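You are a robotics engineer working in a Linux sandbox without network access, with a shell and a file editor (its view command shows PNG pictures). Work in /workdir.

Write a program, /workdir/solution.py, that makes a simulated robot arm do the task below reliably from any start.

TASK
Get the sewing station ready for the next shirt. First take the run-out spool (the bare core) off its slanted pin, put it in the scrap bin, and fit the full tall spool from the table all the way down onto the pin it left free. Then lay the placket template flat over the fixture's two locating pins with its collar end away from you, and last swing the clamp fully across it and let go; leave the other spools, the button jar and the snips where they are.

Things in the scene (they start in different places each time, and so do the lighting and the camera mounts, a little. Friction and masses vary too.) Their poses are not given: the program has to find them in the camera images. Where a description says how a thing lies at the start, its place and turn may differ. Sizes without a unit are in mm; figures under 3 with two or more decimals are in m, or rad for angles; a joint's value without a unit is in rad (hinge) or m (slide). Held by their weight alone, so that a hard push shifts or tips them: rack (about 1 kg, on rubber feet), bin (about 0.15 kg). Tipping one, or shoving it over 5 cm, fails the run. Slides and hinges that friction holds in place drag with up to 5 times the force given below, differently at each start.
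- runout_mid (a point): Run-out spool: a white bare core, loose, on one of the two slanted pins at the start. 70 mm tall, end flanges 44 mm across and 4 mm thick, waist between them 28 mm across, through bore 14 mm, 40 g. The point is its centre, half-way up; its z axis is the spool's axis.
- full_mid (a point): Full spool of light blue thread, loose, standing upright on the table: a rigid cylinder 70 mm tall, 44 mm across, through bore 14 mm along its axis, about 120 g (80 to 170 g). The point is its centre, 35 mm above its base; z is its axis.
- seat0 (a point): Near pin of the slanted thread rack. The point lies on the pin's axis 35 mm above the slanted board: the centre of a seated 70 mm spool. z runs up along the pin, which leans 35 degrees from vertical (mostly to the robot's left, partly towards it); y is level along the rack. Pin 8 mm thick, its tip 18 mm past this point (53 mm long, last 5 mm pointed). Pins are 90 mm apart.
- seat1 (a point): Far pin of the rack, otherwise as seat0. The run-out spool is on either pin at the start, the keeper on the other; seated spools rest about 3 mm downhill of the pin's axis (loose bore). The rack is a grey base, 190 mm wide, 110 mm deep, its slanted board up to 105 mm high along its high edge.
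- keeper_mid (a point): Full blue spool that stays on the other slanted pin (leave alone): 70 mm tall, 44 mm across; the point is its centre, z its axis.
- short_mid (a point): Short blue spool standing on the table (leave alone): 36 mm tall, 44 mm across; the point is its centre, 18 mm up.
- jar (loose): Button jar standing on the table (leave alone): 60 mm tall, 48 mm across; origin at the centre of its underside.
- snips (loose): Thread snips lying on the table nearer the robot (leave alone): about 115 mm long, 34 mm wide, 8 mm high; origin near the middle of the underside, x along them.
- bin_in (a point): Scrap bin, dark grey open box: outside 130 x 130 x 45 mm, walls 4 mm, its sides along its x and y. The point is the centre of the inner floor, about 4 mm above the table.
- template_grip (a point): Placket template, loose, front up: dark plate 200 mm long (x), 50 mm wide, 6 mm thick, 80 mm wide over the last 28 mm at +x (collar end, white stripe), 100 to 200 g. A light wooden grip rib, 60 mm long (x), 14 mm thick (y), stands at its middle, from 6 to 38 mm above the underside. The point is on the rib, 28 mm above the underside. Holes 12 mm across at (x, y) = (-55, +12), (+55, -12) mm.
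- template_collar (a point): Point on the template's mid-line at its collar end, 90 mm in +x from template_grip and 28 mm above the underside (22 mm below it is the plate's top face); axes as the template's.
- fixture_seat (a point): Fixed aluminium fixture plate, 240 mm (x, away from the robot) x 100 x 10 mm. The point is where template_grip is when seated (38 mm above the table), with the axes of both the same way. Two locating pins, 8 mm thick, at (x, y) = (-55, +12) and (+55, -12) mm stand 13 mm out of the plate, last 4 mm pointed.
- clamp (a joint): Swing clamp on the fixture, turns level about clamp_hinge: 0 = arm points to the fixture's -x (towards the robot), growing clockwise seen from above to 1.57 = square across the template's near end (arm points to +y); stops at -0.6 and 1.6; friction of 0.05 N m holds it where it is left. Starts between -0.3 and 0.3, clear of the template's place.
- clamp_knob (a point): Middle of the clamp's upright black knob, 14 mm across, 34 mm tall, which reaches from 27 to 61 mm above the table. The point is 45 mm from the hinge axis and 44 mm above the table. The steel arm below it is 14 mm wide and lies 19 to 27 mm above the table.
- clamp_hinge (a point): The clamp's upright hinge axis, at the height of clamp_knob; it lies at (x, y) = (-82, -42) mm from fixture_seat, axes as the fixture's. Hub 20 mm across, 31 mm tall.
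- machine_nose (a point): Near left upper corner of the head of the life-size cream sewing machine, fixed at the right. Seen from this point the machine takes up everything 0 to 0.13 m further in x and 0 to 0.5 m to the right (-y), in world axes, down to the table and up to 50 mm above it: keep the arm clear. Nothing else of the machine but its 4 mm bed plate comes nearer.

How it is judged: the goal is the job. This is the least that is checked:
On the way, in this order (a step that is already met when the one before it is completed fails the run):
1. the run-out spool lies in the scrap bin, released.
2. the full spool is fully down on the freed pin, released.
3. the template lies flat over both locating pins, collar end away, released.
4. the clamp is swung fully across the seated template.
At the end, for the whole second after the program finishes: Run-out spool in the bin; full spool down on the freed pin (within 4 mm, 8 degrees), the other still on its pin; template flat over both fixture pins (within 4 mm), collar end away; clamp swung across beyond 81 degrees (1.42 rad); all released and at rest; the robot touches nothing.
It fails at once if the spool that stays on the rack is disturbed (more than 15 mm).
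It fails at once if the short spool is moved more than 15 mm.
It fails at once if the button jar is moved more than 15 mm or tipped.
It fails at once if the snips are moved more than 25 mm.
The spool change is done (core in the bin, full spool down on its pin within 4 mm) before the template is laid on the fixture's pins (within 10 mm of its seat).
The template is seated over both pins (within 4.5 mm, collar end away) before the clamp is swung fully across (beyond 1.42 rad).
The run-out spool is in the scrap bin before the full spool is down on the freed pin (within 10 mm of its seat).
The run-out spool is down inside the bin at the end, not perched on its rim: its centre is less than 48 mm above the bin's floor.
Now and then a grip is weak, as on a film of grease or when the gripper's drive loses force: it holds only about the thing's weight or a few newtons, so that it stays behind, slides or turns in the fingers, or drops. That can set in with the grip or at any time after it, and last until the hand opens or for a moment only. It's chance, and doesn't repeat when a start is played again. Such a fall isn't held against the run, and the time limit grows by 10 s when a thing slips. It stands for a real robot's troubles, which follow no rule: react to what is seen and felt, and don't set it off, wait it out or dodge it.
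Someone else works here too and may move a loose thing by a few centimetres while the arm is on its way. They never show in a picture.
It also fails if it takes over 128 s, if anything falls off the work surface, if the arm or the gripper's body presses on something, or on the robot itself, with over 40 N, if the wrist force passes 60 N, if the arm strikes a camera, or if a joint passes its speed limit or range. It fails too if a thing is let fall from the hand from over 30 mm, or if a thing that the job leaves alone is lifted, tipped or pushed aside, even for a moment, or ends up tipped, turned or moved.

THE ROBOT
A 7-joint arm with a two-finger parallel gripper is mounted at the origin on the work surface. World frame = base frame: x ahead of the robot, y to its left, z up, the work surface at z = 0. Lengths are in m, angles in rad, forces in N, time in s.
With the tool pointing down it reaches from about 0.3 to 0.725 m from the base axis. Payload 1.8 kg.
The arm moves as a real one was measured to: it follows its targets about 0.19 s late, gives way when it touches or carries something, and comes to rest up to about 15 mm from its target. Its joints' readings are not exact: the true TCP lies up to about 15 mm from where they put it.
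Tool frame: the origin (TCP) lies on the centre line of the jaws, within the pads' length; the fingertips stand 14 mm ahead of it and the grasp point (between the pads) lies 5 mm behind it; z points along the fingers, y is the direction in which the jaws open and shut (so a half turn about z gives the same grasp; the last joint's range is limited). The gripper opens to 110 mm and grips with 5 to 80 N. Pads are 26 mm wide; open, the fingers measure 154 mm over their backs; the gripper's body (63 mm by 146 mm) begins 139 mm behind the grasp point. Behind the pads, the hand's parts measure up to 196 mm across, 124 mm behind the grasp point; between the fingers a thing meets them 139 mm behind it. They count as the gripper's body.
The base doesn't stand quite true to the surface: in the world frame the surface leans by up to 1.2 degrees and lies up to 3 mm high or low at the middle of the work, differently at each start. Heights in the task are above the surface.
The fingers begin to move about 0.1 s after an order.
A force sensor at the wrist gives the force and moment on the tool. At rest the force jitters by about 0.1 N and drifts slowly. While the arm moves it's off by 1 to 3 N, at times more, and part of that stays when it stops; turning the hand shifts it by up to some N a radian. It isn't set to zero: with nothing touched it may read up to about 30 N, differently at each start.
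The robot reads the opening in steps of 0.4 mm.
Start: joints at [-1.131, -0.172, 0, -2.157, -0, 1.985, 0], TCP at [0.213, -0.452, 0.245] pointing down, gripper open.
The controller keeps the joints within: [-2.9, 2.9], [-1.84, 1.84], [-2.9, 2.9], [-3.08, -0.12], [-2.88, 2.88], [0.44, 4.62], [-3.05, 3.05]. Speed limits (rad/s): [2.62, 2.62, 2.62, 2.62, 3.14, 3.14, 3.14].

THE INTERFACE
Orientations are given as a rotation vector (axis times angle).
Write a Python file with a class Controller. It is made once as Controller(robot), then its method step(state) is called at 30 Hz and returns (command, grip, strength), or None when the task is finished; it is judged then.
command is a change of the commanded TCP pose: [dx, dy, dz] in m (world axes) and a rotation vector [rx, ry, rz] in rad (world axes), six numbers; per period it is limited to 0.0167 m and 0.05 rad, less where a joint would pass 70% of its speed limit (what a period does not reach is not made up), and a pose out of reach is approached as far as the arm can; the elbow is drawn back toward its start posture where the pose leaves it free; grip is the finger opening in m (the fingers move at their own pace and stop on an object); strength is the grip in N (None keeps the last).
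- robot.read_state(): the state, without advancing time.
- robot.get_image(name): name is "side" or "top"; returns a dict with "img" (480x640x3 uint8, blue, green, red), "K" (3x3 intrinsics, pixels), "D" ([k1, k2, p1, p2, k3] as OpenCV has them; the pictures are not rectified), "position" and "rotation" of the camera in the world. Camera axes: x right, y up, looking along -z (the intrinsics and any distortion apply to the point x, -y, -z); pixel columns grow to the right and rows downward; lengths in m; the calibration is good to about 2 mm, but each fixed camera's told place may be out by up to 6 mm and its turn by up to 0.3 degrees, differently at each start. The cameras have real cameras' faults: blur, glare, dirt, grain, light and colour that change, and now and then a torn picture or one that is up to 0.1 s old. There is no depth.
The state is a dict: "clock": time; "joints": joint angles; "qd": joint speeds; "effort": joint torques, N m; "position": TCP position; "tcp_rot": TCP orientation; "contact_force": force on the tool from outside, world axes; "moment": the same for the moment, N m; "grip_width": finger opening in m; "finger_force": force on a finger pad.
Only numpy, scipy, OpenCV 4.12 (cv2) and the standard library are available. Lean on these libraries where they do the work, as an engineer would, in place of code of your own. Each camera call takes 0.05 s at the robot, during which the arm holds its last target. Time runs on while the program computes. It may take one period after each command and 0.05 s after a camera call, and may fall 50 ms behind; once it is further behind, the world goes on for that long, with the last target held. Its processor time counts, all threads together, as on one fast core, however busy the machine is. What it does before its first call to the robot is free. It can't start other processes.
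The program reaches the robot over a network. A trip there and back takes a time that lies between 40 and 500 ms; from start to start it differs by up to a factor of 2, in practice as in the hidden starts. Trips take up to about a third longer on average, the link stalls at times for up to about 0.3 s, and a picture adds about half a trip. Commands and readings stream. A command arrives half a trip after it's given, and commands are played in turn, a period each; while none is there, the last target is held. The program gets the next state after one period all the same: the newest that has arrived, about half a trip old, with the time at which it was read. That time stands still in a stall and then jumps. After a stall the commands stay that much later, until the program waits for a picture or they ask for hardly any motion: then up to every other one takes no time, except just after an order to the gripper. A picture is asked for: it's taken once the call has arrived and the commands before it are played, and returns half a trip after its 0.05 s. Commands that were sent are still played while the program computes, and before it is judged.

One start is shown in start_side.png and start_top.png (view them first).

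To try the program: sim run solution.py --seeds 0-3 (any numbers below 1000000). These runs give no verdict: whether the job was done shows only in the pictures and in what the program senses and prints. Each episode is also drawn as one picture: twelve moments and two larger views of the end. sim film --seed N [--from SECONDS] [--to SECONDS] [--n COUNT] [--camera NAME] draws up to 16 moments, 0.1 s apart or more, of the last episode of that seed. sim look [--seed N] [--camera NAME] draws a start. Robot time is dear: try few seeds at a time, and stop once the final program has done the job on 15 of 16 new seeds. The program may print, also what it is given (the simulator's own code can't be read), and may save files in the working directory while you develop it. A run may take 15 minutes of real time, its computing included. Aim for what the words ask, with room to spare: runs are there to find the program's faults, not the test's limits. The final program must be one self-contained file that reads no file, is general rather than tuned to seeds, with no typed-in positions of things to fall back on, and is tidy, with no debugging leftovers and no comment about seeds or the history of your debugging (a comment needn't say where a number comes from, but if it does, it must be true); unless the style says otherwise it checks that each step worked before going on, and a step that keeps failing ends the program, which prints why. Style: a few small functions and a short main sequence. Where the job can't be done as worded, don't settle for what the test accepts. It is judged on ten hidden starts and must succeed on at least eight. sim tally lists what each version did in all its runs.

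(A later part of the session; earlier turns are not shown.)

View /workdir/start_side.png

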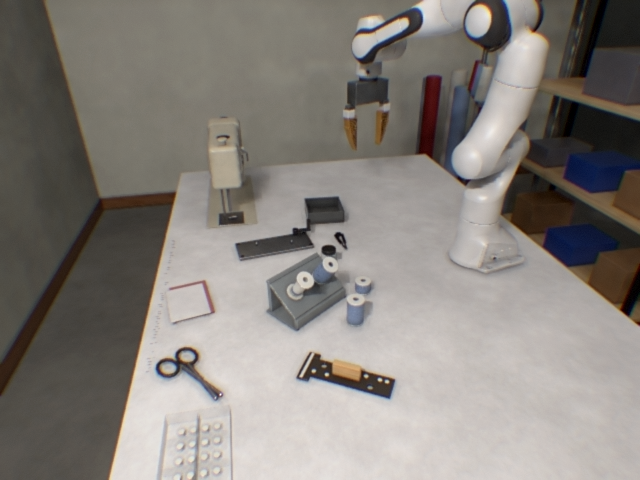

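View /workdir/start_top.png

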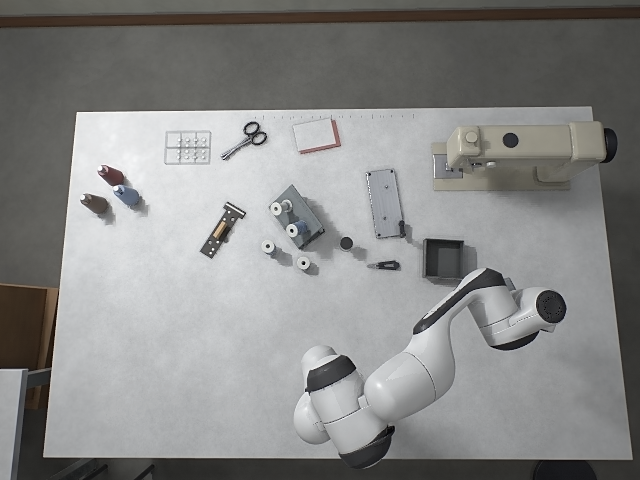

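```bash
cd /workdir && cat dev/p2.py
```

```bash
cd /workdir && cat dev/p3.py; cat dev/t4.py; cat dev/t5.py
```

```bash
cd /workdir && cat dev/p1.py; sim tally | tail -30
```

```text


# ---------------------------------------------------------------- the estimate of the scene

DH = ((0, .333, 0), (0, 0, -90), (0, .316, 90), (.0825, 0, 90), (-.0825, .384, -90), (0, 0, 90), (.088, 0, 90))
LINK_POSES = [pose(a * X, twist * DEG * X) @ pose(d * Z) for a, d, twist in DH]
TOOL = pose(.3343 * Z)
ON_TABLE = (10, 10, .2, .1, .1, 5)          # uncertainties: x, y, z in mm, turns about them in degrees
SEATED = (.5, .5, .3, .5, .5, 0)
LET_GO = (3, 3, 4, 2, 2, 2)
TEMPLATE_YAWS = range(-120, 121, 5)
WORK = np.array([.5, 0, 0])                 # the middle of the area within reach ...
WORK_REACH = (.24, .56)                     # ... and its half size


class Frame:
    """A pose on a parent frame, with six entries in the filter and perhaps a shape."""

    def __init__(self, scene, shape=None):
        self.shape, self.parent, self.base, self.local, self.known = shape, None, np.eye(4), np.eye(4), False
        self.slot = slice(6 * len(scene.frames), 6 * len(scene.frames) + 6)
        scene.frames.append(self)
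        scene.cov = np.pad(scene.cov, (0, 6))

    def world(self):
        T = self.base @ self.local
        return self.parent.world() @ T if self.parent else T

    def lineage(self):
        return [self] + (self.parent.lineage() if self.parent else [])


class Scene:
    """The frames of the table, the arm, the cameras and the things, and the filter's covariance of them all."""

    def __init__(self):
        self.frames, self.cov, self.cameras, self.pictures, self.width = [], np.zeros((0, 0)), {}, {}, .11
        self.first, self.spots, self.free_pin = {}, {}, None     # the first pictures; where things stood in them
        self.table = self.put(Frame(self), None, pose(WORK), (0, 0, 2, .6, .6, 0))
        self.joints = []
        for k in range(7):
            parent = self.joints[-1] if k else None
            self.joints.append(self.put(Frame(self, LINKS.get(k)), parent, np.eye(4), (.2, .2, .2, .03, .03, .5)))
        self.hand = self.put(Frame(self, PALM), self.joints[-1], TOOL, (.5, .5, .5, .1, .1, .1))
        self.things = [Frame(self, s) for s in (TEMPLATE, BIN, FIXTURE, CLAMP, RACK, CORE, SPOOL, JAR, SPOOL, SHORT)]
        (self.template, self.bin, self.fixture, self.clamp, self.rack,
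         self.core, self.keeper, self.jar, self.full, self.short) = self.things

    def put(self, frame, parent, local, spread):
        """Set a frame on a parent, and forget what the filter knew about it."""
        frame.parent, frame.local, frame.known = parent, local, True
        self.cov[frame.slot] = self.cov[:, frame.slot] = 0
        self.doubt(frame, spread)
        return frame

    def doubt(self, frame, spread):
        self.cov[frame.slot, frame.slot] += np.diag((np.repeat((MM, DEG), 3) * spread) ** 2)

    def set_arm(self, state):
        for joint, link, angle in zip(self.joints, LINK_POSES, state["joints"]):
            joint.base = link @ pose(turn=angle * Z)
        self.width = state["grip_width"]

    def add_picture(self, name, shot):
        if name not in self.cameras:
            told = pose(shot["position"], shot["rotation"]) @ pose(turn=np.pi * X)
            self.cameras[name] = self.put(Frame(self), None, told, (3.5, 3.5, 3.5, .17, .17, .17))
        self.pictures[name] = Picture(shot, name, self.cameras[name])

    def posed(self, frame):
        T = frame.world()
        if frame is not self.hand:
            return [(frame.shape, T)]
        return [(PALM, T)] + [(FINGER, T @ finger) for finger in finger_poses(self.width)]

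    def others(self, *frames):
        return [part for f in self.frames if f.shape and f.known and f not in frames for part in self.posed(f)]

    def motion(self, frame, centre):
        """How the filter's entries shift a frame's point at centre and turn the frame, in world axes."""
        H = np.zeros((6, len(self.cov)))
        for link in frame.lineage():
            T = link.world()
            axes = T[:3, :3]
            H[:, link.slot] = np.block([[axes, np.cross(axes.T, centre - T[:3, 3]).T], [np.zeros((3, 3)), axes]])
        return H

    def measure(self, frame, name, least=.5):
        """Fit a frame's edges to a picture near where they are expected; take the fit in if it is good.

        Returns the share of the edges that was found, and the share that is in sight.
        """
        picture = self.pictures[name]
        edges = Edges(picture, self.posed(frame), self.others(frame))
        if edges.weights.sum() < max(25, .15 * edges.whole):
            return 0, 0
        centre = np.average(edges.points, 0, edges.weights)
        H = self.motion(frame, centre) - self.motion(picture.camera, centre)
        expected = H @ self.cov @ H.T + self.fit_error(picture, edges, centre)
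        found, information, pull = self.fit(picture, edges, centre, expected)
        if found >= least:
            gain = self.cov @ H.T @ inv(np.eye(6) + information @ expected)
            self.cov -= gain @ information @ H @ self.cov
            for f in self.frames:
                f.local = f.local @ pose(*(gain[f.slot] @ pull).reshape(2, 3))
        return found, edges.weights.sum() / edges.whole

    def match(self, frame, least=.5):
        """How well (0 to 1) a frame agrees with the latest pictures; 0 if they show too little of it."""
        found, shown = np.transpose([self.measure(frame, name, least) for name in self.pictures])
        return found @ shown / shown.sum() if shown.sum() > .25 else 0

    @staticmethod
    def fit_error(picture, edges, centre):
        """Covariance of what a fit gets wrong however many edge points it has; size and depth are not trusted."""
        ray = centre - picture.camera.world()[:3, 3]
        along = np.outer(ray, ray) / (ray @ ray)
        shift = .25 * norm(ray) / picture.K[0, 0]
        scatter = np.cov(edges.points.T)
        lean = shift * (3 * np.eye(3) - 2.4 * along)
        return block_diag(shift ** 2 * np.eye(3) + .03 ** 2 * along,
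                          lean @ inv(np.trace(scatter) * np.eye(3) - scatter) @ lean)

    @staticmethod
    def fit(picture, edges, centre, prior):
        """Search over pixel shifts, then refine all six degrees of freedom by robust least squares."""
        arms = edges.points - centre
        flow = np.stack([picture.project(edges.points + 1e-5 * a) - edges.pixels for a in (X, Y, Z)], 1) / 1e-5
        slide = np.c_[flow.mean(0).T, np.zeros((2, 3))]
        spread = slide @ prior @ slide.T + np.eye(2) / 4
        reach = np.minimum(np.ceil(3.5 * np.sqrt(np.diag(spread))), 20).astype(int)
        shifts = np.dstack(np.meshgrid(*[np.arange(-r, r + 1) for r in reach]))
        merit = picture.support(edges, -reach, 2 * reach + 1) / edges.weights.sum()
        merit = merit - .015 * (shifts @ inv(spread) * shifts).sum(2)
        twist = prior @ slide.T @ inv(spread) @ shifts.reshape(-1, 2)[merit.argmax()]
        across = np.einsum("nij,nj->ni", flow, edges.normals)
        A = np.c_[across, np.cross(arms, across)]
        for tolerance in (1.5, 1.2, .9, .7, .6, .6):
            pixels = picture.project(carry(pose(centre + twist[:3], twist[3:]), arms))
            offsets, clear = picture.nearest_edges(pixels, edges, 1.5 * tolerance)
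            weights = edges.weights * clear / (1 + (offsets / tolerance) ** 2) ** 2
            information, pull = A.T * weights @ A, A.T * weights @ (offsets + A @ twist)
            twist = prior @ np.linalg.solve(np.eye(6) + information @ prior, pull)
        return np.average(clear * (abs(offsets) < 1), weights=edges.weights), information, pull

    def survey(self, shape, local, reach, yaws, pictures, blockers=(), count=1):
        """The best places (score, pose on the table) for a shape, shifted within reach and turned by yaws."""
        table = self.table.world()
        grid = np.dstack(np.meshgrid(*[np.arange(-r, r + MM, 2 * MM) for r in reach], [0], indexing="ij"))
        pivot = pose(carry(local, .035 * Z))
        turned = [pivot @ pose(turn=yaw * Z) @ inv(pivot) @ local for yaw in yaws]
        scores = np.zeros((len(yaws), *grid.shape[:2]))
        for picture in pictures.values():
            shifts = None
            for score, T in zip(scores, turned):
                edges = Edges(picture, [(shape, table @ T)], blockers)
                if not len(edges.points):
                    continue
                if shifts is None:
                    centre = np.average(edges.points, 0, edges.weights)
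                    shifts = picture.project(centre + grid @ table[:3, :3].T) - picture.project(centre)
                    low = np.floor(shifts.min((0, 1))).astype(int)
                    size = np.ceil(shifts.max((0, 1))).astype(int) - low + 1
                support = picture.support(edges, low, size) - .15 * edges.weights.sum()
                score += cv2.remap(support, np.float32(shifts - low), None, cv2.INTER_LINEAR) / edges.whole
        best = scores.max(0)
        peaks = sorted(zip(*np.nonzero(best == maximum_filter(best, 15))), key=lambda at: -best[at])
        return [(best[at], moved(turned[scores[:, at[0], at[1]].argmax()], grid[at])) for at in peaks[:count]]

    def rank(self, shape, guesses, pictures, blockers, turning=True):
        """Guesses for a shape's pose, each improved and scored from close by, the best first."""
        yaws = np.arange(-4, 5, 2) * DEG if turning else [0]
        closer = [self.survey(shape, local, (.012, .012), yaws, pictures, blockers)[0] for _, local in guesses]
        return sorted(closer, key=lambda guess: -guess[0])

    def search(self, shape, yaws, pictures, count=4, posture=np.eye(4)):
        """Candidates for a shape: found anywhere within reach from above, and ranked by all the pictures."""
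        guesses = self.survey(shape, posture, WORK_REACH, np.multiply(yaws, DEG), {"top": pictures["top"]}, count=count)
        return self.rank(shape, guesses, pictures, self.others(), len(yaws) > 1)

    def adopt(self, frame, local, spread=ON_TABLE):
        self.put(frame, self.table, local, spread)
        return self.match(frame)

    def score(self, shape, local, blockers=()):
        return self.survey(shape, local, (0, 0), [0], self.pictures, blockers)[0][0]

    def find(self, frame, yaws):
        """Find a thing on the table by the top picture. Returns how well it matches."""
        frame.known = False
        return self.adopt(frame, self.search(frame.shape, yaws, {"top": self.pictures["top"]})[0][1])

    def find_rack(self):
        """The rack is found by the end faces of its spools; afterwards these are things of their own."""
        self.rack.shape, self.keeper.known = LOADED_RACK, False
        found = self.find(self.rack, range(70, 171, 5))
        self.rack.shape, self.keeper.known = RACK, self.keeper.parent is self.rack
        return found

    def find_rack_spools(self):
        seats = [self.rack.local @ foot @ RESTING for foot in PIN_FEET]
        free = np.argmax([self.score(CORE, seat) - self.score(SPOOL, seat) for seat in seats])
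        self.free_pin = PIN_FEET[free]
        self.put(self.core, self.rack, self.free_pin @ RESTING, SEATED)
        self.put(self.keeper, self.rack, PIN_FEET[1 - free] @ RESTING, SEATED)
        return self.match(self.core, least=np.inf)

    def find_table_spools(self):
        """From above the tall and the short spool look alike: take the pair that suits both pictures best."""
        guesses = [guess for shape in (SPOOL, SHORT)
                   for guess in self.survey(shape, np.eye(4), WORK_REACH, [0], {"top": self.pictures["top"]}, count=12)]
        tall, short = (self.rank(shape, guesses, self.pictures, self.others(), False) for shape in (SPOOL, SHORT))
        _, tall, short = max(((a + b, A, B) for a, A in tall for b, B in short if norm(gap(A, B)) > .04),
                             key=lambda pair: pair[0])
        self.put(self.short, self.table, short, ON_TABLE)
        return min(self.adopt(self.full, tall), self.adopt(self.short, short))

    def find_everything(self):
        """Find all things, with the arm out of the way. Returns how well the worst of them matches."""
        self.first = self.pictures
        for frame in self.things:
            frame.known, frame.parent = False, None
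        worst = min(self.find(self.template, TEMPLATE_YAWS), self.find(self.bin, range(-45, 45, 6)),
                    self.find_rack(), self.find(self.fixture, range(-32, 33, 4)), self.find_rack_spools(),
                    self.find_clamp(), self.adopt(self.jar, self.search(JAR, [0], self.pictures, 8)[0][1]),
                    self.find_table_spools())
        self.spots = {frame: frame.local for frame in (self.full, self.template)}
        return worst

    def find_lost(self, frame):
        """Find a thing that may have fallen, with the arm out of the way. Returns whether it was found."""
        frame.known = False
        shape, blockers, both = frame.shape, self.others(), self.pictures
        if frame is self.template:
            flat = self.search(shape, TEMPLATE_YAWS, both)
            propped = [moved(flat[0][1] @ pose(turn=tilt * DEG * Y), rise * MM * Z)
                       for rise, tilt in ((10, 0), (15, -5), (15, 5), (23, 0))]
        else:
            news = {name: picture.news(self.first[name]) for name, picture in both.items()}
            flat = self.search(shape, [0], both, 10) + self.search(shape, range(0, 360, 10), news, 30, toppled(90))
            flat = sorted((guess for guess in flat if self.is_vacant(guess[1], blockers)), key=lambda guess: -guess[0])
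            propped = [self.rack.local @ self.free_pin @ RESTING] + [moved(T, .01 * Z) for _, T in flat[:2]]
            propped += [self.survey(shape, moved(toppled(tilt), self.bin.local[:3, 3] + .004 * Z), (.04, .04),
                                    np.arange(0, 360, 20) * DEG, both, blockers)[0][1]
                        for tilt in (0, 25, 45, 65, 90) if frame is self.core]
        propped = self.rank(shape, [(0, T) for T in propped], both, blockers, frame is self.template)
        (score, local), spread = (flat[0], ON_TABLE) if flat and flat[0][0] > propped[0][0] else (propped[0], LET_GO)
        frame.known = score > .22 and self.adopt(frame, local, spread) > .5
        return frame.known

    def is_vacant(self, local, blockers):
        """Whether a tall spool could be at this pose on the table without being inside another thing."""
        axis = carry(self.table.world() @ local, np.outer((.01, .035, .06), Z))
        return all(shape.distance(carry(inv(T), axis)).min() > .008 for shape, T in blockers)

    def find_clamp(self):
        hinged = [HINGE @ pose(turn=-angle * Z) for angle in np.arange(-.6, 1.61, .1)]
        best = max(hinged, key=lambda T: self.score(CLAMP, self.fixture.local @ T, self.others(self.clamp)))
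        self.put(self.clamp, self.fixture, best, (.3, .3, .3, 0, 0, 4))
        return self.match(self.clamp)

    def clamp_angle(self):
        return -heading(self.clamp.local[:3, 0])

    def pin(self):
        """The foot of the pin that the core was on."""
        return self.rack.world() @ self.free_pin

    def refind(self, frame):
        """Look for a thing on the table around where it was. Returns whether it was seen."""
        turning = frame in (self.template, self.bin) or frame.local[2, 2] < .5
        yaws = np.arange(-30, 31, 6) * DEG if turning else [0]
        blockers = self.others(frame)
        guesses = self.survey(frame.shape, frame.local, (.07, .07), yaws, self.pictures, blockers, 3)
        score, local = self.rank(frame.shape, guesses, self.pictures, blockers, turning)[0]
        if score < self.score(frame.shape, frame.local, blockers) + .12:
            self.doubt(frame, (.3, .3, 0, 0, 0, .1))
        elif score > (.3 if "top" in self.pictures else .45):
            self.put(frame, self.table, local, ON_TABLE)
        else:
            return False
        return self.match(frame) > .5

    def refind_held(self, frame):
        """Measure how a thing sits in the hand: it can slide on the pads and turn about the jaws' axis."""
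        start, trials = frame.local, []
        for turn in sorted(range(-48, 49, 8), key=abs):
            local = pose(-.005 * Z, turn * DEG * Y) @ pose(.005 * Z) @ start
            self.hold(frame, local, 5)
            trials.append((self.match(frame, least=np.inf) - min(abs(turn), 16) / 200, local))
            if trials[0][0] > .8:
                break
        best, local = max(trials, key=lambda trial: trial[0])
        self.hold(frame, local if best > .5 else start, 5)
        return best > .5 and self.match(frame) > .5

    def hold(self, frame, local, play):
        """Put a thing in the hand, uncertain by play (mm and degrees) in the ways that the pads leave free."""
        self.put(frame, self.hand, local, np.zeros(6))
        H = np.linalg.solve(self.motion(frame, self.hand.world()[:3, 3])[:, frame.slot],
                            np.kron(np.eye(2), self.hand.world()[:3, :3]))
        spread = np.r_[np.array([play, .4, play]) * MM, np.array([.4, .6 * play, .4]) * DEG]
        self.cov[frame.slot, frame.slot] = H * spread ** 2 @ H.T
```

```text


# ---------------------------------------------------------------- the arm

JOINT_STIFFNESS, FLANGE_STIFFNESS = np.diag([40., 30, 50, 25, 35, 25, 10]), np.diag([400., 400, 400, 15, 15, 15])
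JOINT_DAMPING, FLANGE_DAMPING = np.diag([4., 6, 5, 5, 3, 2, 1]), np.diag([37., 37, 37, 2, 2, 2])
JOINT_FRICTION = np.array([.65, 1.07, .65, .87, 1., .6, .39])    # N m
CRUISE = .22                                                     # TCP height at which loads clear everything


def duration(start, goal, speed=.4):
    shift, turn = norm(gap(goal, start).reshape(2, 3), axis=1)
    return max(1.5 * shift / speed, 1.5 * turn / 1.1, 2.3 * shift ** .5, 1.4 * turn ** .5, .2)


def upright(T):
    return moved(T, turn=Rotation.align_vectors(-Z, T[:3, 2])[0].as_rotvec())


class Setback(Exception):
    """A step did not work out, and may be tried again."""


class Twin:
    """A model of the soft, sticky arm without the network's delay, so that it can be steered tightly."""

    def __init__(self, joints):
        self.q, self.target, self.speed = joints.copy(), joints.copy(), np.zeros(7)
        self.past = deque([(self.kinematics(joints)[0], joints)] * 20, maxlen=20)

    @staticmethod
    def kinematics(q):
        """The TCP's pose, and the Jacobians of the TCP, the flange, the wrist and the elbow."""
        links = np.array(list(itertools.accumulate((T @ pose(turn=a * Z) for T, a in zip(LINK_POSES, q)), np.matmul)))
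        axes, origins, tcp = links[:, :3, 2], links[:, :3, 3], links[-1] @ TOOL
        points = ((tcp[:3, 3], 7), (origins[6] + .107 * axes[6], 7), (origins[4], 5), (origins[3], 4))
        return tcp, *(np.c_[np.cross(axes, point - origins), axes].T * (np.arange(7) < n) for point, n in points)

    def steer(self, goal, weight, posture_error):
        """The command that takes the model towards the goal. The model then plays it."""
        tcp, T, F, W, E = self.kinematics(self.q)
        self.past.append((tcp, self.q))
        K = JOINT_STIFFNESS + F.T @ FLANGE_STIFFNESS @ F
        D = JOINT_DAMPING + F.T @ FLANGE_DAMPING @ F
        M = .11 * np.eye(7) + 2.5 * F[:3].T @ F[:3] + 4.5 * W[:3].T @ W[:3] + 6.5 * E[:3].T @ E[:3]
        sent, J = self.kinematics(self.target)[:2]
        inverse = np.linalg.pinv(J)
        # The controller draws the third joint back to zero; the twin's elbow also follows the real one.
        elbow = (np.eye(7) - inverse @ J) @ (.04 * posture_error - .025 * self.target * (np.arange(7) == 2))

        wanted = np.linalg.pinv(T) @ gap(goal, tcp) * 8 + elbow / DT
        torque = M @ (wanted - self.speed) * 12 + D @ wanted + JOINT_FRICTION * np.tanh(wanted / .005) + T[2] * weight
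        command = .8 * gap(moved(tcp, *(T @ np.linalg.solve(K, torque)).reshape(2, 3)), sent)
        joint_step = abs(inverse @ command + elbow).max()
        command /= max(1, norm(command[:3]) / .016, norm(command[3:]) / .048, joint_step / .05)

        self.target += inverse @ command + elbow
        self.target += inverse @ gap(moved(sent, *command.reshape(2, 3)), self.kinematics(self.target)[0])
        for _ in range(2):
            self.advance(DT / 2, M, D, K @ (self.target - self.q) - T[2] * weight)
        return command

    def advance(self, time, M, D, torque):
        """An implicit time step with dry friction, solved joint by joint."""
        A, impulse = M + time * D, M @ self.speed + time * torque
        for j in list(range(7)) * 8:
            rest = impulse[j] - A[j] @ self.speed + A[j, j] * self.speed[j]
            self.speed[j] = np.sign(rest) * max(abs(rest) - time * JOINT_FRICTION[j], 0) / A[j, j]
        self.q = self.q + time * self.speed


class Arm:
    """Leads the true TCP along self.aim. The methods that take time yield one command per period."""

    def __init__(self, robot, scene):
        self.robot, self.scene, self.forces = robot, scene, deque(maxlen=9)
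        self.sense(robot.read_state())
        self.aim = self.home = self.reading
        self.twin, self.bias = Twin(self.state["joints"]), np.zeros(6)
        self.opening, self.strength, self.touching, self.free_for = .11, 40, False, 0
        self.load, self.weight, self.least_width = None, 0, 0

    def sense(self, state):
        self.state, self.reading = state, pose(state["position"], state["tcp_rot"])
        self.forces.append(state["contact_force"])
        self.scene.set_arm(state)

    def tcp(self):
        return self.scene.hand.world()

    def force(self, count=3):
        return np.mean(list(self.forces)[-count:], 0)

    def tick(self):
        """One period of following self.aim. In slow free motion, learn by how much the twin is off."""
        unbiased = moved(self.reading, *self.bias.reshape(2, 3))
        recent = list(self.twin.past)[:-6]     # the reading belongs to one of these; the delay varies
        then, joints = min(recent, key=lambda entry: norm((entry[0] - unbiased)[:3] * (.2, .2, .2, 1)))
        travel = gap(self.twin.past[-1][0], self.twin.past[-10][0])
        self.free_for = 0 if self.touching else self.free_for + DT
        if self.free_for > .6 and norm(travel[:3]) < .03 and norm(travel[3:]) < .05:
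            self.bias += 3 * DT * gap(then, unbiased)
        goal = moved(self.aim, *(gap(self.reading, self.tcp()) + self.bias).reshape(2, 3))
        command = self.twin.steer(goal, self.weight, self.state["joints"] - joints)
        yield command, self.opening, self.strength
        if self.load and self.state["grip_width"] < self.least_width:
            self.load.known, self.load, self.weight = False, None, 0
            raise Setback("it slipped out of the fingers")

    def wait(self, seconds):
        for _ in range(round(seconds / DT)):
            yield from self.tick()

    def follow(self, goals, begins, times):
        """Add up smooth straight legs to each of the goals, which may overlap in time."""
        start = self.aim
        legs = [gap(b, a) for a, b in zip((start, *goals), goals)]
        for now in np.arange(DT, max(np.add(begins, times)) + DT, DT):
            self.aim = start
            for leg, share in zip(legs, np.clip((now - np.array(begins)) / times, 0, 1)):
                self.aim = moved(self.aim, *(leg * share ** 2 * (3 - 2 * share)).reshape(2, 3))
            yield from self.tick()

    def glide(self, goal, speed=.4):
        yield from self.follow([goal], [0], [duration(self.aim, goal, speed)])

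    def travel(self, goal):
        """Go to the goal over everything. The hand stays upright on the way, or the elbow would swing out."""
        way = gap(goal, self.aim)
        if norm(way[:2]) < .05 and norm(way[3:]) < 40 * DEG:
            return (yield from self.glide(goal))
        up, over = (moved(T, max(CRUISE - T[2, 3], 0) * Z) for T in (self.aim, goal))
        stops = [self.aim, up, upright(up), upright(over), over, goal]
        rise, right, cross, lean, sink = (duration(a, b) for a, b in zip(stops, stops[1:]))
        leave = max(rise - .35, 0)
        arrive = leave + max(cross, right, lean)
        begins = [0, leave, arrive - cross, arrive - lean + .3, arrive - .3]
        yield from self.follow(stops[1:], begins, [rise, right, cross, lean, sink])

    def settle(self, tolerance=1.2 * MM, patience=2.):
        """Wait until the hand has arrived, or as long as the patience lasts."""
        steady = 0
        for _ in range(round(patience / DT)):
            yield from self.tick()
            error = gap(self.aim, self.tcp())
            steady = steady + 1 if norm(error[:3]) < tolerance and norm(error[3:]) < 8 * tolerance else 0
            if steady >= 5:
                return

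    def feel(self, goal, speed, limit):
        """Move straight to the goal, stopping at a counterforce of limit. Returns whether that was met."""
        start, zero = self.aim, self.force(9)
        leg = gap(goal, start)
        way, count = leg[:3] / norm(leg[:3]), int(norm(leg[:3]) / speed / DT) + 1
        for k in range(1, count + 14):
            self.aim = moved(start, *(leg * min(k / count, 1)).reshape(2, 3))
            yield from self.tick()
            resistance = (zero - self.force()) @ way
            self.touching = resistance > 2
            if resistance > limit:
                break
        return resistance > limit

    def relax(self):
        """Stop pushing: stay where the hand is."""
        self.aim, self.touching, self.free_for = self.tcp(), False, 0

    def look(self, *names):
        """Come to rest, take pictures, and correct the estimate of the hand by them."""
        for _ in range(30):
            yield from self.tick()
            travel = gap(self.twin.past[-1][0], self.twin.past[-5][0])
            if norm(travel[:3]) < 1.2 * MM and norm(travel[3:]) < .005:
                break
        self.scene.pictures = {}
        self.scene.doubt(self.scene.hand, (.3, .3, .3, .03, .03, .03))
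        for name in names:
            self.scene.add_picture(name, self.robot.get_image(name))
            self.sense(self.robot.read_state())
            self.scene.measure(self.scene.hand, name)

    def open(self, width):
        self.opening = width = min(width, .11)
        for _ in range(40):
            yield from self.tick()
            if self.state["grip_width"] > width - 4 * MM:
                return

    def squeeze(self, width):
        """Close gently until the fingers have stood still for a moment."""
        last, since = np.inf, 0
        for _ in range(75):
            self.opening = self.opening - 3 * MM if self.opening > width else 0
            yield from self.tick()
            now = self.state["grip_width"]
            if abs(now - last) > .5 * MM or now > width + 4 * MM:
                last, since = now, self.state["clock"]
            elif self.state["clock"] - since > .25:
                return

    def grip(self, width, strength):
        """Grip a thing of the given width, afresh if the grip feels weak. The pads give by a few mm."""
        self.strength, self.touching, wide = strength, True, self.opening
        for _ in range(3):
            yield from self.squeeze(width)
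            closed = self.state["grip_width"]
            if not .6 * width < closed < width + 4 * MM:
                raise Setback(f"the fingers closed to {closed / MM:.0f} mm, not {width / MM:.0f} mm")
            if self.state["finger_force"] > .4 * strength:
                return self.relax()
            print("The grip is weak; gripping again.")
            yield from self.open(wide)
        raise Setback("the grip stays weak")

    def take(self, frame, width, weight):
        """Grip a thing and count it as part of the hand; the jaws centre it."""
        yield from self.grip(width, 15 if frame is self.scene.core else 35)
        local = inv(self.tcp()) @ frame.world()
        if frame is self.scene.template:
            local = pose(turn=np.cross(local[:3, 1], -Y)) @ local
        else:
            local = pose(turn=np.cross(local[:3, 2], local[:3, 2] * (1, 0, 1))) @ local
        local[1, 3] = 0
        self.scene.hold(frame, local, 2)
        self.load, self.weight, self.least_width = frame, weight, width / 2

    def release(self, back):
        """Open the fingers a little and draw the hand back along them."""
        if self.touching:
            self.relax()
        yield from self.wait(.2)
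        if self.load:
            table = self.scene.table
            self.scene.put(self.load, table, inv(table.world()) @ self.load.world(), LET_GO)
        self.load, self.weight = None, 0
        yield from self.open(self.opening or self.state["grip_width"] + .024)
        yield from self.glide(self.aim @ pose(-back * Z), speed=.2)

    def placing(self, target):
        """The TCP's pose that brings the load to the target."""
        return target @ inv(self.load.local)


# ---------------------------------------------------------------- moves that the steps share

def hand_on(T, height, yaw=0):
    """The hand pointing down the z axis of T, with the TCP at a height on it."""
    return T @ pose(height * Z, yaw * Z) @ pose(turn=np.pi * X)


def leaned(T):
    """The hand raised and leaning to the left, so that the top camera sees under it."""
    return moved(T, .03 * Z, -min(32 * DEG - np.arctan(T[1, 3] / 1.6), 36 * DEG) * X)


def roomiest(scene, poses, opening, *ignored):
    """The pose of the hand with the most room around it; among those with plenty, the easiest for the arm."""
    hand = np.vstack([PALM.points[::6]] + [carry(T, FINGER.points[::3]) for T in finger_poses(opening)])
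    things = scene.others(scene.hand, *scene.joints, *ignored)

    def merit(T):
        room = min((shape.distance(carry(inv(at) @ T, hand)).min()
                    for shape, at in things if norm((at - T)[:2, 3]) < .3), default=1)
        last_joint = (heading(T[:3, 3]) - heading(upright(T)[:3, 0]) + np.pi) % (2 * np.pi) - np.pi
        wrist = norm(carry(T, -.33 * Z)[:2])
        return min(room, .02) - .002 * abs(last_joint - .5) - .2 * max(abs(wrist - .55) - .15, 0)

    return max(poses, key=merit)


def hover(arm, frame, plan):
    """Go to the pose plan() above a thing on the table, and make sure that the thing is still there."""
    for _ in range(3):
        before = frame.local
        yield from arm.travel(plan())
        yield from arm.look("side")
        if not arm.scene.refind(frame):
            yield from arm.glide(leaned(upright(arm.aim)))
            yield from arm.look("side", "top")
            if not arm.scene.refind(frame):
                break
            yield from arm.travel(plan())
        if norm(gap(frame.local, before)[:3]) < 8 * MM:
            return
    raise Setback("a thing is not where it was")


def reach_in(arm, grasp, back):
    """Line up behind the grasp, and slide the open fingers around the thing."""
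    yield from arm.glide(grasp @ pose(-back * Z))
    yield from arm.settle(2.5 * MM, 1.)
    if (yield from arm.feel(grasp, .06, 6)):
        raise Setback("the fingers ran into something")
    yield from arm.settle(2 * MM, .6)


def pick_spool(arm, spool, height, weight):
    """Take a tall spool from the table: by its top if it stands, else across its middle."""
    scene, lying = arm.scene, spool.world()[2, 2] < .7
    width = .028 if lying and spool is scene.core else .044

    def grasp():
        T = spool.world()
        if lying:
            level = pose(carry(T, .035 * Z) + .005 * Z, heading(T[:3, 2]) * Z)
            tilts = (0,) if spool is scene.core else (-40 * DEG, 40 * DEG)
            poses = [hand_on(level @ pose(turn=tilt * Y), 0, yaw) for tilt in tilts for yaw in (0, np.pi)]
        else:
            poses = [hand_on(T, height, yaw * DEG) for yaw in range(0, 360, 15)]
        return roomiest(scene, poses, width + .024, spool)

    arm.opening = width + .024
    yield from hover(arm, spool, lambda: grasp() @ pose(-.075 * Z))
    yield from reach_in(arm, grasp(), .05)
    yield from arm.take(spool, width, weight)
    if not lying:
        yield from arm.glide(arm.aim @ pose(-.06 * Z), speed=.15)


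def set_down(arm):
    """Stand the load where it came from, so that it can be gripped afresh."""
    scene, load = arm.scene, arm.load
    if load is scene.full and load.local[2, 2] > 0:
        load.local = load.local @ pose(.07 * Z, np.pi * X)
    spot = scene.table.world() @ scene.spots[load]
    yaws = range(0, 360, 15) if load is scene.full else [0]
    goal = roomiest(scene, [arm.placing(spot @ pose(turn=yaw * DEG * Z)) for yaw in yaws], .068, load)
    yield from arm.travel(moved(goal, .04 * Z))
    yield from arm.settle(3 * MM, 1.)
    yield from arm.feel(moved(goal, -.015 * Z), .04, 3)
    yield from arm.release(.07)


def present(arm, target, *names, view=lambda T: T):
    """Bring the load to the target, and measure how it sits in the hand."""
    for _ in range(2):
        yield from arm.travel(view(arm.placing(target)))
        before = arm.load.local
        yield from arm.look(*names)
        if not arm.scene.refind_held(arm.load):
            raise Setback("it cannot be made out in the hand")
        change = gap(arm.load.local, before)
        if arm.load.local[2, 2] > -np.cos(15 * DEG):
            raise Setback("it has turned in the fingers")
        if norm(change[:3]) < 6 * MM and norm(change[3:]) < 4 * DEG:
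            return
    raise Setback("it keeps moving in the fingers")


def thread(arm, seat, height, slack):
    """Lower the load along the z axis of seat from a height. Returns whether it went down to within slack."""
    start = arm.placing(seat @ pose(height * Z))
    yield from arm.glide(start)
    yield from arm.settle()
    yield from arm.feel(arm.placing(seat @ pose(-.014 * Z)), .03, 7)
    if (inv(seat) @ arm.load.world())[2, 3] < slack:
        return True
    arm.relax()
    yield from arm.glide(start, speed=.1)
    return False


# ---------------------------------------------------------------- the steps

def core_in_bin(scene):
    x, y, z = carry(inv(scene.bin.world()) @ scene.core.world(), .035 * Z)
    return scene.core.known and max(abs(x), abs(y)) < .05 and z < .048


def on_pin(scene, spool):
    local = inv(scene.pin() @ RESTING) @ spool.world()
    return spool.known and norm(carry(local, .035 * Z) - .035 * Z) < 4.5 * MM and local[2, 2] > np.cos(7 * DEG)


def template_seated(scene):
    pins = np.c_[PINS, (0, 0)] * MM
    off = carry(inv(scene.fixture.world()) @ scene.template.world(), pins) - pins - .01 * Z
    return scene.template.known and norm(off[:, :2], axis=1).max() < 4 * MM and abs(off[:, 2]).max() < 6 * MM


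def pull_core(arm, scene):
    def grasp():
        return hand_on(scene.pin() @ RESTING, .062, np.pi)

    arm.opening = .066
    yield from arm.travel(grasp() @ pose(-.06 * Z))
    yield from arm.look("side", "top")
    if scene.match(scene.core) < .5:
        raise Setback("the core is not seen on its pin")
    yield from reach_in(arm, grasp(), .035)
    yield from arm.take(scene.core, .044, .4)
    yield from arm.glide(arm.aim @ pose(-.075 * Z), speed=.15)


def bin_the_core(arm, scene):
    def over_bin(height):
        T = scene.bin.world()
        quarters = round((-.6 - heading(T[:3, 0])) / (np.pi / 2))
        return hand_on(T, height, quarters * np.pi / 2)

    if not arm.load:
        if core_in_bin(scene):
            return
        if on_pin(scene, scene.core):
            yield from pull_core(arm, scene)
        else:
            yield from pick_spool(arm, scene.core, .062, .4)
    yield from hover(arm, scene.bin, lambda: over_bin(.145))
    yield from arm.glide(over_bin(.125))
    if not (yield from arm.feel(over_bin(.01), .05, 3)) or not core_in_bin(scene):
        raise Setback("the core did not come down on the bin's floor")
    yield from arm.release(.06)
    yield from arm.look("side")
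    scene.refind(scene.bin)
    if scene.match(scene.core) < .5 or not core_in_bin(scene):
        raise Setback("the core is not seen in the bin")


def fit_the_spool(arm, scene):
    spool = scene.full

    def seat():
        held = inv(scene.pin()) @ hand_on(scene.pin(), 0, np.pi) @ spool.local
        return scene.pin() @ pose(turn=heading(held[:3, 0]) * Z)

    if on_pin(scene, spool):
        return
    if spool.world()[2, 2] < .7:
        yield from pick_spool(arm, spool, .048, 1.2)
        yield from set_down(arm)
        scene.put(spool, scene.table, scene.spots[spool], ON_TABLE)
    yield from pick_spool(arm, spool, .048, 1.2)
    for _ in range(3):
        yield from present(arm, seat() @ pose(.075 * Z), "side", "top")
        if scene.match(scene.keeper) < .5:
            raise Setback("the rack is not where it was")
        if (yield from thread(arm, seat(), .063, .015)):
            break
    else:
        raise Setback("the spool does not go onto the pin")
    yield from arm.release(.075)
    yield from arm.look("side", "top")
    if scene.match(spool) < .5 or not on_pin(scene, spool):
        raise Setback("the spool is not seen down on its pin")


def lay_the_template(arm, scene):
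    template = scene.template

    def seat(height=0):
        return scene.fixture.world() @ pose((.01 + height) * Z)

    if template_seated(scene):
        return
    arm.opening = .04
    yield from hover(arm, template, lambda: hand_on(template.world(), .095))
    yield from reach_in(arm, hand_on(template.world(), .027), .04)
    yield from arm.take(template, .014, 1.5)
    for _ in range(3):
        yield from present(arm, seat(.1), "side", "top", view=leaned)
        yield from present(arm, seat(.055), "side")
        if (yield from thread(arm, seat(), .024, .006)):
            break
    else:
        raise Setback("the template does not go over the pins")
    yield from arm.release(.06)
    yield from arm.glide(leaned(arm.aim))
    yield from arm.look("side", "top")
    if scene.match(template) < .5 or not template_seated(scene):
        raise Setback("the template is not seen flat over the pins")


def swing_the_clamp(arm, scene):
    def on_knob(angle):
        return hand_on(scene.fixture.world() @ HINGE @ pose(turn=-angle * Z) @ pose(KNOB), .008)

    if scene.find_clamp() < .4:
        raise Setback("the clamp is not seen")
    start = scene.clamp_angle()
    arm.opening = .036
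    yield from arm.travel(on_knob(start) @ pose(-.06 * Z))
    yield from reach_in(arm, on_knob(start), .035)
    yield from arm.grip(.014, 10)
    zero, arm.touching = arm.force(5), True
    for angle in np.arange(start, 2.6, .7 * DT):      # the soft arm is led on past the stop, until it pushes firmly
        arm.aim = on_knob(min(angle, 1.6)) @ pose(-.045 * max(angle - 1.6, 0) * Y)
        yield from arm.tick()
        if (arm.force() - zero) @ arm.aim[:3, 1] > (9 if angle > 1.6 else 18):
            break
    short = (inv(on_knob(1.6)) @ arm.tcp())[1, 3]
    if short > 4 * MM or not 7 * MM < arm.state["grip_width"] < 17 * MM:
        raise Setback("the clamp did not come to its stop")
    yield from arm.release(.08)


def take_stock(arm, scene, frame):
    """After a setback: free the hand, move out of the cameras' way, and find the things again."""
    if arm.touching:
        arm.relax()
    if not arm.load:
        yield from arm.release(.05)
    elif arm.load is not scene.core:
        yield from set_down(arm)
    yield from arm.travel(arm.home)
    yield from arm.look("top", "side")
    for other in (scene.bin, scene.jar, scene.short):
        scene.refind(other)
    if scene.match(scene.keeper) < .5:
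        scene.find_rack()
    if frame and not arm.load and not scene.find_lost(frame):
        raise Setback("the thing cannot be found")


def persist(arm, scene, step, frame):
    """Do a step that moves the given thing, trying again after setbacks. Returns whether it worked."""
    for attempt in range(5):
        try:
            if attempt:
                yield from take_stock(arm, scene, frame)
            yield from step(arm, scene)
            return True
        except Setback as why:
            print(f"{step.__name__}: {why}")
    return False


def job(arm, scene):
    for _ in range(3):
        yield from arm.look("top", "side")
        if scene.find_everything() > .5:
            break
    else:
        print("Stopping: not all things can be found in the pictures.")
        return
    for step, frame in ((bin_the_core, scene.core), (fit_the_spool, scene.full),
                        (lay_the_template, scene.template), (swing_the_clamp, None)):
        if not (yield from persist(arm, scene, step, frame)):
            print(f"Stopping: {step.__name__} keeps failing.")
            return
    print("Done.")


class Controller:
    def __init__(self, robot):
        self.scene = Scene()
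        self.arm = Arm(robot, self.scene)
        self.commands = job(self.arm, self.scene)

    def step(self, state):
        self.arm.sense(state)
        return next(self.commands, None)
import pickle,glob,time,sys
sys.path.insert(0,'/workdir')
import solution as S,numpy as np,cv2
from show import *
np.set_printoptions(precision=2,suppress=True,linewidth=200,legacy='1.25')
L=pickle.load(open('data/run_%s.pkl'%sys.argv[1],'rb'));P=L['pics'];i=int(sys.argv[2])
sc=S.Scene();sc.set_arm(P[1][2])
for p in P[:2]: sc.add_picture(p[0],p[1])
sc.find_everything();sc.set_arm(P[i+1][2]);sc.pictures={};fr=getattr(sc,sys.argv[3]);fr.known=False
for p in P[i:i+2]: sc.add_picture(p[0],p[1])
b=sc.others()
t=time.time();print(sc.find_lost(fr),time.time()-t)
if 0: sc.put(fr,sc.table,max(r,key=lambda x:x[0])[1],S.ON_TABLE);print([sc.measure(fr,n) for n in sc.pictures])
cv2.imwrite('pics/S.png',np.hstack([overlay(S,sc,p[0],p[1],[fr],40,8) for p in P[i:i+2]]))
import pickle,glob,time,sys
sys.path.insert(0,'/workdir')
import solution as S,numpy as np,cv2
from show import *
np.set_printoptions(precision=2,suppress=True,linewidth=200,legacy='1.25')
V=[]
for tag in ('5256','5055'):
    L=pickle.load(open('data/run_%s.pkl'%tag,'rb'));P=L['pics'];i=4
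    sc=S.Scene();sc.set_arm(P[1][2])
    for p in P[:2]: sc.add_picture(p[0],p[1])
    sc.find_everything();sc.set_arm(P[i+1][2]);fr=sc.core;fr.known=False;sc.pictures={}
    for p in P[i:i+2]: sc.add_picture(p[0],p[1])
    news={n:p.news(sc.first[n]) for n,p in sc.pictures.items()}
    g=sc.search(fr.shape,range(0,360,10),news,30,S.toppled(90))
    print([(round(s,2),T[:3,3],sc.is_vacant(T,sc.others())) for s,T in g[:4]])
    sc.put(fr,sc.table,g[0][1],S.ON_TABLE);print([sc.measure(fr,n) for n in sc.pictures])
    V.append(np.hstack([overlay(S,sc,p[0],p[1],[fr],40,8) for p in P[i:i+2]]))
cv2.imwrite('pics/S.png',np.vstack(V))
```

```text
"""Get the sewing station ready: change the spool, lay the template, swing the clamp.

Edge models of the things and of the fingers are fitted to both cameras' pictures.
One Kalman filter turns the fits into the poses of the things, the errors of the
cameras and of the joints' readings, and the lean of the table. The arm is steered
through a model of itself. The main sequence is job(), at the end of the file.
"""
import copy
import itertools
from collections import deque

import cv2
import numpy as np
from scipy.linalg import block_diag
from scipy.ndimage import map_coordinates, maximum_filter
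from scipy.spatial import ConvexHull
from scipy.spatial.transform import Rotation

cv2.setNumThreads(1)
MM, DEG, DT = 1e-3, np.pi / 180, 1 / 30
X, Y, Z = np.eye(3)
norm = np.linalg.norm


# ---------------------------------------------------------------- poses

def pose(place=(0, 0, 0), turn=(0, 0, 0)):
    """Homogeneous matrix from a place and a rotation vector."""
    T = np.eye(4)
    T[:3, :3], T[:3, 3] = cv2.Rodrigues(np.array(turn, float))[0], place
    return T


def inv(T):
    return np.linalg.inv(T)


def carry(T, points):
    return points @ T[:3, :3].T + T[:3, 3]


def gap(goal, start):
    """Shift and rotation vector, in world axes, that take start to goal."""
    turn = Rotation.from_matrix(goal[:3, :3] @ start[:3, :3].T).as_rotvec()
    return np.r_[goal[:3, 3] - start[:3, 3], turn]


def moved(T, shift=(0, 0, 0), turn=(0, 0, 0)):
    """T shifted, and turned about its own origin, in world axes."""
    out = pose(turn=turn) @ T
    out[:3, 3] = T[:3, 3] + shift
    return out


def heading(vector):
    return np.arctan2(vector[1], vector[0])


# ---------------------------------------------------------------- shapes (in mm)

ANY, LIGHT, DARK, ORANGE, BLUE = range(5)    # how a part differs from what is around it


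def box(x, y, z):
    return np.array(list(itertools.product(x, y, z)), float)


def drum(radius, z, x=0, y=0, sides=20):
    angles = np.arange(sides) * 2 * np.pi / sides
    return np.array([(x + radius * np.cos(a), y + radius * np.sin(a), h) for a in angles for h in z])


def dot(radius, z, x=0, y=0):
    return drum(radius, (z - .2, z + .1), x, y, 10)


def slab(outline, y):
    """An outline in the x-z plane, drawn out along y."""
    return np.array([(x, side, z) for x, z in outline for side in y], float)


class Shape:
    """Convex parts, each (corners, tone, weight), as points on edges and as bounding planes.

    The planes come from walls instead, if the thing is hollow.
    """

    def __init__(self, *parts, walls=()):
        hulls = [ConvexHull(corners * MM) for corners, _, _ in parts]
        solids = [ConvexHull(corners * MM) for corners in walls] or hulls
        planes = [np.unique(solid.equations.round(6), axis=0) for solid in solids]
        self.planes = np.vstack(planes)
        self.starts = np.cumsum([0] + [len(p) for p in planes[:-1]])
        self.radius = max(norm(hull.points, axis=1).max() for hull in hulls)
        rows = [np.r_[edge, hull.points.mean(0), tone, weight]
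                for hull, (_, tone, weight) in zip(hulls, parts) if weight
                for edge in self.edge_points(hull)]
        rows = np.reshape(rows, (-1, 17))
        self.points, self.steps, self.face_a, self.face_b, self.middles = np.hsplit(rows[:, :15], 5)
        self.tones, self.weights = rows[:, 15].astype(int), rows[:, 16]

    @staticmethod
    def edge_points(hull, spacing=4 * MM):
        normals = hull.equations[:, :3]
        for face, others in enumerate(hull.neighbors):
            for corner, other in enumerate(others):
                a, b = hull.points[np.delete(hull.simplices[face], corner)]
                if face < other and normals[face] @ normals[other] < .9999 and norm(b - a) > MM:
                    count = int(np.ceil(norm(b - a) / spacing))
                    for k in range(count):
                        yield np.r_[a + (b - a) * (k + .5) / count, (b - a) / count, normals[face], normals[other]]

    def hides(self, points, eye):
        """Which points are out of the eye's sight behind a part."""
        normals, offsets = self.planes[:, :3], self.planes[:, 3] + .25 * MM
        here = points @ normals.T + offsets
        rate = eye @ normals.T + offsets - here + 1e-12
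        crossing = -here / rate
        enter = np.maximum.reduceat(np.where(rate < 0, crossing, 0), self.starts, axis=1)
        leave = np.minimum.reduceat(np.where(rate > 0, crossing, 1), self.starts, axis=1)
        return (np.maximum(enter, 0) < leave).any(1)

    def distance(self, points):
        """Lower bound of each point's distance from the shape."""
        beyond = points @ self.planes[:, :3].T + self.planes[:, 3]
        return np.maximum.reduceat(beyond, self.starts, axis=1).min(1)


def spool_shape(height, *middle):
    """Origin at the centre of the underside."""
    return Shape((drum(22, (0, 3)), ANY, .3), *middle, (drum(22, (height - 3, height)), ANY, 1),
                 (dot(7, height), DARK, 3), (dot(7, 0), DARK, 3))


SPOOL = spool_shape(70, (drum(21.5, (2, 67)), BLUE, 1))
SHORT = spool_shape(36, (drum(21.5, (2, 33)), BLUE, 1))
CORE = spool_shape(70, (drum(14, (2, 67)), ANY, 1), (drum(14.5, (7.5, 14.5)), ANY, 1))
JAR = Shape((drum(21.5, (49, 60)), DARK, 1), (drum(24, (0, 49)), ANY, 0))
BIN = Shape((box((-65, 65), (-65, 65), (0, 45)), DARK, 1),
            walls=[box(*sides, (0, 45)) for wall in ((-65, -61), (61, 65))
                   for sides in itertools.permutations((wall, (-65, 65)))])
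TEMPLATE = Shape(
    (box((-100, 80), (-25, 25), (.4, 5.6)), DARK, 1), (box((72, 100), (-40, 40), (0, 6)), DARK, 1),
    (box((-30, 30), (-7, 7), (6, 38)), ORANGE, .3), (box((86.5, 93.5), (-35, 35), (5.8, 6.1)), LIGHT, 1),
    *[(dot(4.7, 6, x, 12 * np.sign(x)), LIGHT, 2) for x in (70, 40, -40, -70, -85)])
PINS = ((-55, 12), (55, -12))
FIXTURE = Shape(
    (box((-119.5, 119.5), (-49.5, 49.5), (0, 10)), ANY, .3), (drum(10, (10, 31), -82, -42, 12), DARK, 1),
    *[(dot(5.5, 12, x, y), DARK, 4) for x, y in ((110, 40), (110, -40), (-110, 40))],
    *[(drum(4, (10, 21), x, y, 8), ANY, .5) for x, y in PINS])
HINGE, KNOB = pose((-.082, -.042, 0)), np.array([-.045, 0, .044])
CLAMP = Shape((box((-52, 0), (-7, 7), (19, 27)), DARK, 1), (drum(7, (27, 61), -45, 0, 12), DARK, 2))
PIN_FEET = [pose((0, y, .0686), 35 * DEG * Y) for y in (.045, -.045)]     # the rack's x points downhill
RESTING = pose(3 * MM * X)                                               # a seated spool, from its pin's foot
WEDGE = slab(((-55, 2), (-55, 93), (-42, 98), (56, 29), (56, 2)), (-94, 94))
RACK = Shape((WEDGE, DARK, 0))
LOADED_RACK = Shape(
    (WEDGE, DARK, .1),
    *[(carry(foot @ RESTING, corners * MM) / MM, tone, weight) for foot in PIN_FEET
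      for corners, tone, weight in ((drum(22, (67, 70)), LIGHT, 1), (dot(7, 70), DARK, 3))])
FINGER = Shape((slab(((0, 14), (2, 14), (21.5, -25), (39.5, -70), (37.5, -106), (1, -106)), (-12, 12)), ORANGE, 1),
               (box((10, 43), (-14, 14), (-145, -106)), ANY, 0))
PALM = Shape((box((-24, 24), (-72.5, 72.5), (-215, -145)), ANY, .4))
LINKS = {       # rough outlines of the arm's links, by joint, to know what they hide
    2: Shape((drum(70, (-316, 50), sides=8), ANY, 0)),
    3: Shape((drum(70, (-100, 100), sides=8), ANY, 0)),
    4: Shape((np.r_[drum(65, (-384, -200), sides=8), box((-45, 45), (0, 130), (-60, 50))], ANY, 0)),
    5: Shape((drum(60, (-60, 90), sides=8), ANY, 0)),
    6: Shape((drum(55, (-90, 110), sides=8), ANY, 0), (box((0, 80), (0, 80), (50, 100)), ANY, 0))}


def toppled(tilt):
    """A tall spool that touches the ground and leans by tilt (degrees), its centre over the origin."""
    return pose((.022 * np.sin(tilt * DEG) + .035 * np.cos(tilt * DEG)) * Z, tilt * DEG * Y) @ pose(-.035 * Z)


def finger_poses(opening):
    return [pose(side * opening / 2 * Y, side * 90 * DEG * Z) for side in (1, -1)]


# ---------------------------------------------------------------- pictures

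FRINGES = {"top": (1, 1, 1), "side": (.9955, 1, 1.0037)}     # the lens's scale for blue, green, red
TONE_MIX = np.float32([(.2, .6, .2), (.2, .6, .2), (-.2, -.6, -.2), (-1, 0, .8), (.8, 0, -1)])


class Picture:
    """An undistorted picture, as gradients for each tone."""

    def __init__(self, shot, name, camera):
        self.camera, self.K = camera, shot["K"]
        colours = [cv2.undistort(colour, self.K * [[scale, 1, 1], [1, scale, 1], [1, 1, 1]], shot["D"], None, self.K)
                   for colour, scale in zip(cv2.split(shot["img"]), FRINGES[name])]
        image = cv2.GaussianBlur(cv2.merge(colours).astype(np.float32), (0, 0), .6)
        self.slopes, self.votes = [], []
        for tone, mix in enumerate(TONE_MIX):
            layer = cv2.transform(image, mix[None])
            gx, gy = (cv2.Scharr(layer, -1, *d, scale=1 / 32) for d in ((1, 0), (0, 1)))
            size = cv2.magnitude(gx, gy) + 1e-6
            scale = 1 / (size + 3 + 2 * np.median(size[::8, ::8]))
            self.slopes.append((gx, gy))
            if tone == ANY:     # doubling the angle drops the edge's sign
                gx, gy = (gx * gx - gy * gy) / size, 2 * gx * gy / size
            self.votes.append((gx * scale, gy * scale))

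    def news(self, earlier):
        """A copy in which only the edges count that an earlier picture did not have."""
        news = copy.copy(self)
        news.votes = np.subtract(self.votes, earlier.votes)
        return news

    def project(self, points):
        seen = carry(inv(self.camera.world()), points) @ self.K.T
        return seen[..., :2] / seen[..., 2:]

    def ballots(self, pixels, normals, tones):
        """Each edge point's inward normal, in the form in which self.votes holds gradients."""
        x, y = normals.T
        return np.where((tones == ANY)[:, None], np.c_[x * x - y * y, 2 * x * y], normals)

    def support(self, edges, low, size):
        """Weighted agreement of the edges with the picture, for a window of pixel shifts from low on."""
        total = np.zeros(size[::-1], np.float32)
        corners = np.rint(edges.pixels + low).astype(int)
        ballots = self.ballots(edges.pixels, edges.normals, edges.tones) * edges.weights[:, None]
        inside = ((corners >= 0) & (corners + size <= (640, 480))).all(1)
        for (u, v), tone, ballot in zip(corners[inside].tolist(), edges.tones[inside], ballots[inside].tolist()):
            for votes, share in zip(self.votes[tone], ballot):
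                cv2.scaleAdd(votes[v:v + size[1], u:u + size[0]], share, total, total)
        return total

    def nearest_edges(self, pixels, edges, reach):
        """Distance along each normal to the picture's edge, and how clear that edge is (0 to 1)."""
        along = np.arange(-3, 3.1, .5)
        spots = pixels[:, None] + along[:, None] * edges.normals[:, None]
        rise = np.zeros(spots.shape[:2])
        for tone in np.unique(edges.tones):
            mine = edges.tones == tone
            slope = sum(map_coordinates(g, spots[mine].T[::-1], order=1).T * n[:, None]
                        for g, n in zip(self.slopes[tone], edges.normals[mine].T))
            rise[mine] = abs(slope) if tone == ANY else slope
        before, peak, after = rise[:, :-2], rise[:, 1:-1], rise[:, 2:]
        merit = np.where((peak > before) & (peak >= after), np.maximum(peak, 0), 0)
        best = np.arange(len(rise)), (merit * np.exp(-(along[1:-1] / reach) ** 2 / 2)).argmax(1)
        bend = np.minimum(before[best] + after[best] - 2 * peak[best], -1e-6)
        offsets = along[1:-1][best[1]] + np.clip((before[best] - after[best]) / bend / 4, -.5, .5)
        return offsets, merit[best] ** 2 / (merit[best] ** 2 + 25)


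class Edges:
    """The edge points of posed shapes that a camera sees past the blockers."""

    def __init__(self, picture, posed, blockers):
        eye = picture.camera.world()[:3, 3]
        rows = []
        for shape, T in posed:
            rays = carry(inv(T), eye) - shape.points
            a, b = (rays * shape.face_a).sum(1) > 0, (rays * shape.face_b).sum(1) > 0
            crease = a & b & ((shape.face_a * shape.face_b).sum(1) < .5) & (shape.tones == ANY)
            rows.append(np.c_[carry(T, shape.points), shape.steps @ T[:3, :3].T, carry(T, shape.middles),
                              shape.tones, shape.weights][(a != b) | crease])
        rows = np.vstack(rows)
        rows = rows[~self.hidden(rows[:, :3], eye, posed)]
        pixels = picture.project(rows[:, :3])
        steps = picture.project(rows[:, :3] + rows[:, 3:6]) - pixels
        lengths = norm(steps, axis=1) + 1e-9
        normals = steps[:, ::-1] * (1, -1) / lengths[:, None]
        normals *= np.sign(((picture.project(rows[:, 6:9]) - pixels) * normals).sum(1))[:, None]
        weights = rows[:, 10] * lengths
        keep = ~self.hidden(rows[:, :3], eye, blockers) & ((pixels > 4) & (pixels < (636, 476))).all(1)
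        self.points, self.pixels, self.normals = rows[keep, :3], pixels[keep], normals[keep]
        self.tones, self.weights, self.whole = rows[keep, 9].astype(int), weights[keep], weights.sum()

    @staticmethod
    def hidden(points, eye, posed):
        out = np.zeros(len(points), bool)
        sight = (points - eye) / norm(points - eye, axis=1)[:, None]
        for shape, T in posed:
            near = ~out & (norm(np.cross(sight, T[:3, 3] - eye), axis=1) < shape.radius)
            if near.any():
                out[near] = shape.hides(carry(inv(T), points[near]), carry(inv(T), eye))
        return out
versions 1-2: 12 runs
version 3, dev/explore.py: 1 runs, on seeds 1; peak wrist force 3 N, highest fall 0 mm, largest shift of a thing to be left alone 0 mm
version 4, dev/logged.py: 1 runs, on seeds 0; peak wrist force 3 N, highest fall 0 mm, largest shift of a thing to be left alone 0 mm
version 5, dev/logged.py: 2 runs, on seeds 0-1; peak wrist force 13 N, highest fall 0 mm, largest shift of a thing to be left alone 0 mm
version 6, dev/logged.py: 4 runs, on seeds 2-5; peak wrist force 18 N, highest fall 1 mm, largest shift of a thing to be left alone 0 mm
version 7, dev/logged.py: 8 runs, on seeds 6-13; peak wrist force 15 N, highest fall 1 mm, largest shift of a thing to be left alone 0 mm
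version 8, dev/grab.py: 40 runs, on seeds 100-139; peak wrist force 0 N, highest fall 0 mm, largest shift of a thing to be left alone 0 mm
version 9, dev/inj_a.py: 1 runs, on seeds 14; peak wrist force 2 N, highest fall 130 mm, largest shift of a thing to be left alone 0 mm
version 10, dev/inj_b.py: 1 runs, on seeds 15; peak wrist force 16 N, highest fall 83 mm, largest shift of a thing to be left alone 0 mm
version 11, dev/inj_c.py: 1 runs, on seeds 16; peak wrist force 15 N, highest fall 66 mm, largest shift of a thing to be left alone 0 mm
version 12, dev/inj_a.py: 2 runs, on seeds 14,17; peak wrist force 3 N, highest fall 131 mm, largest shift of a thing to be left alone 1 mm
version 13, dev/inj_b.py: 1 runs, on seeds 18; peak wrist force 14 N, highest fall 91 mm, largest shift of a thing to be left alone 0 mm
version 14, dev/inj_c.py: 1 runs, on seeds 19; peak wrist force 20 N, highest fall 39 mm, largest shift of a thing to be left alone 0 mm
The program as it stands hasn't run.
```

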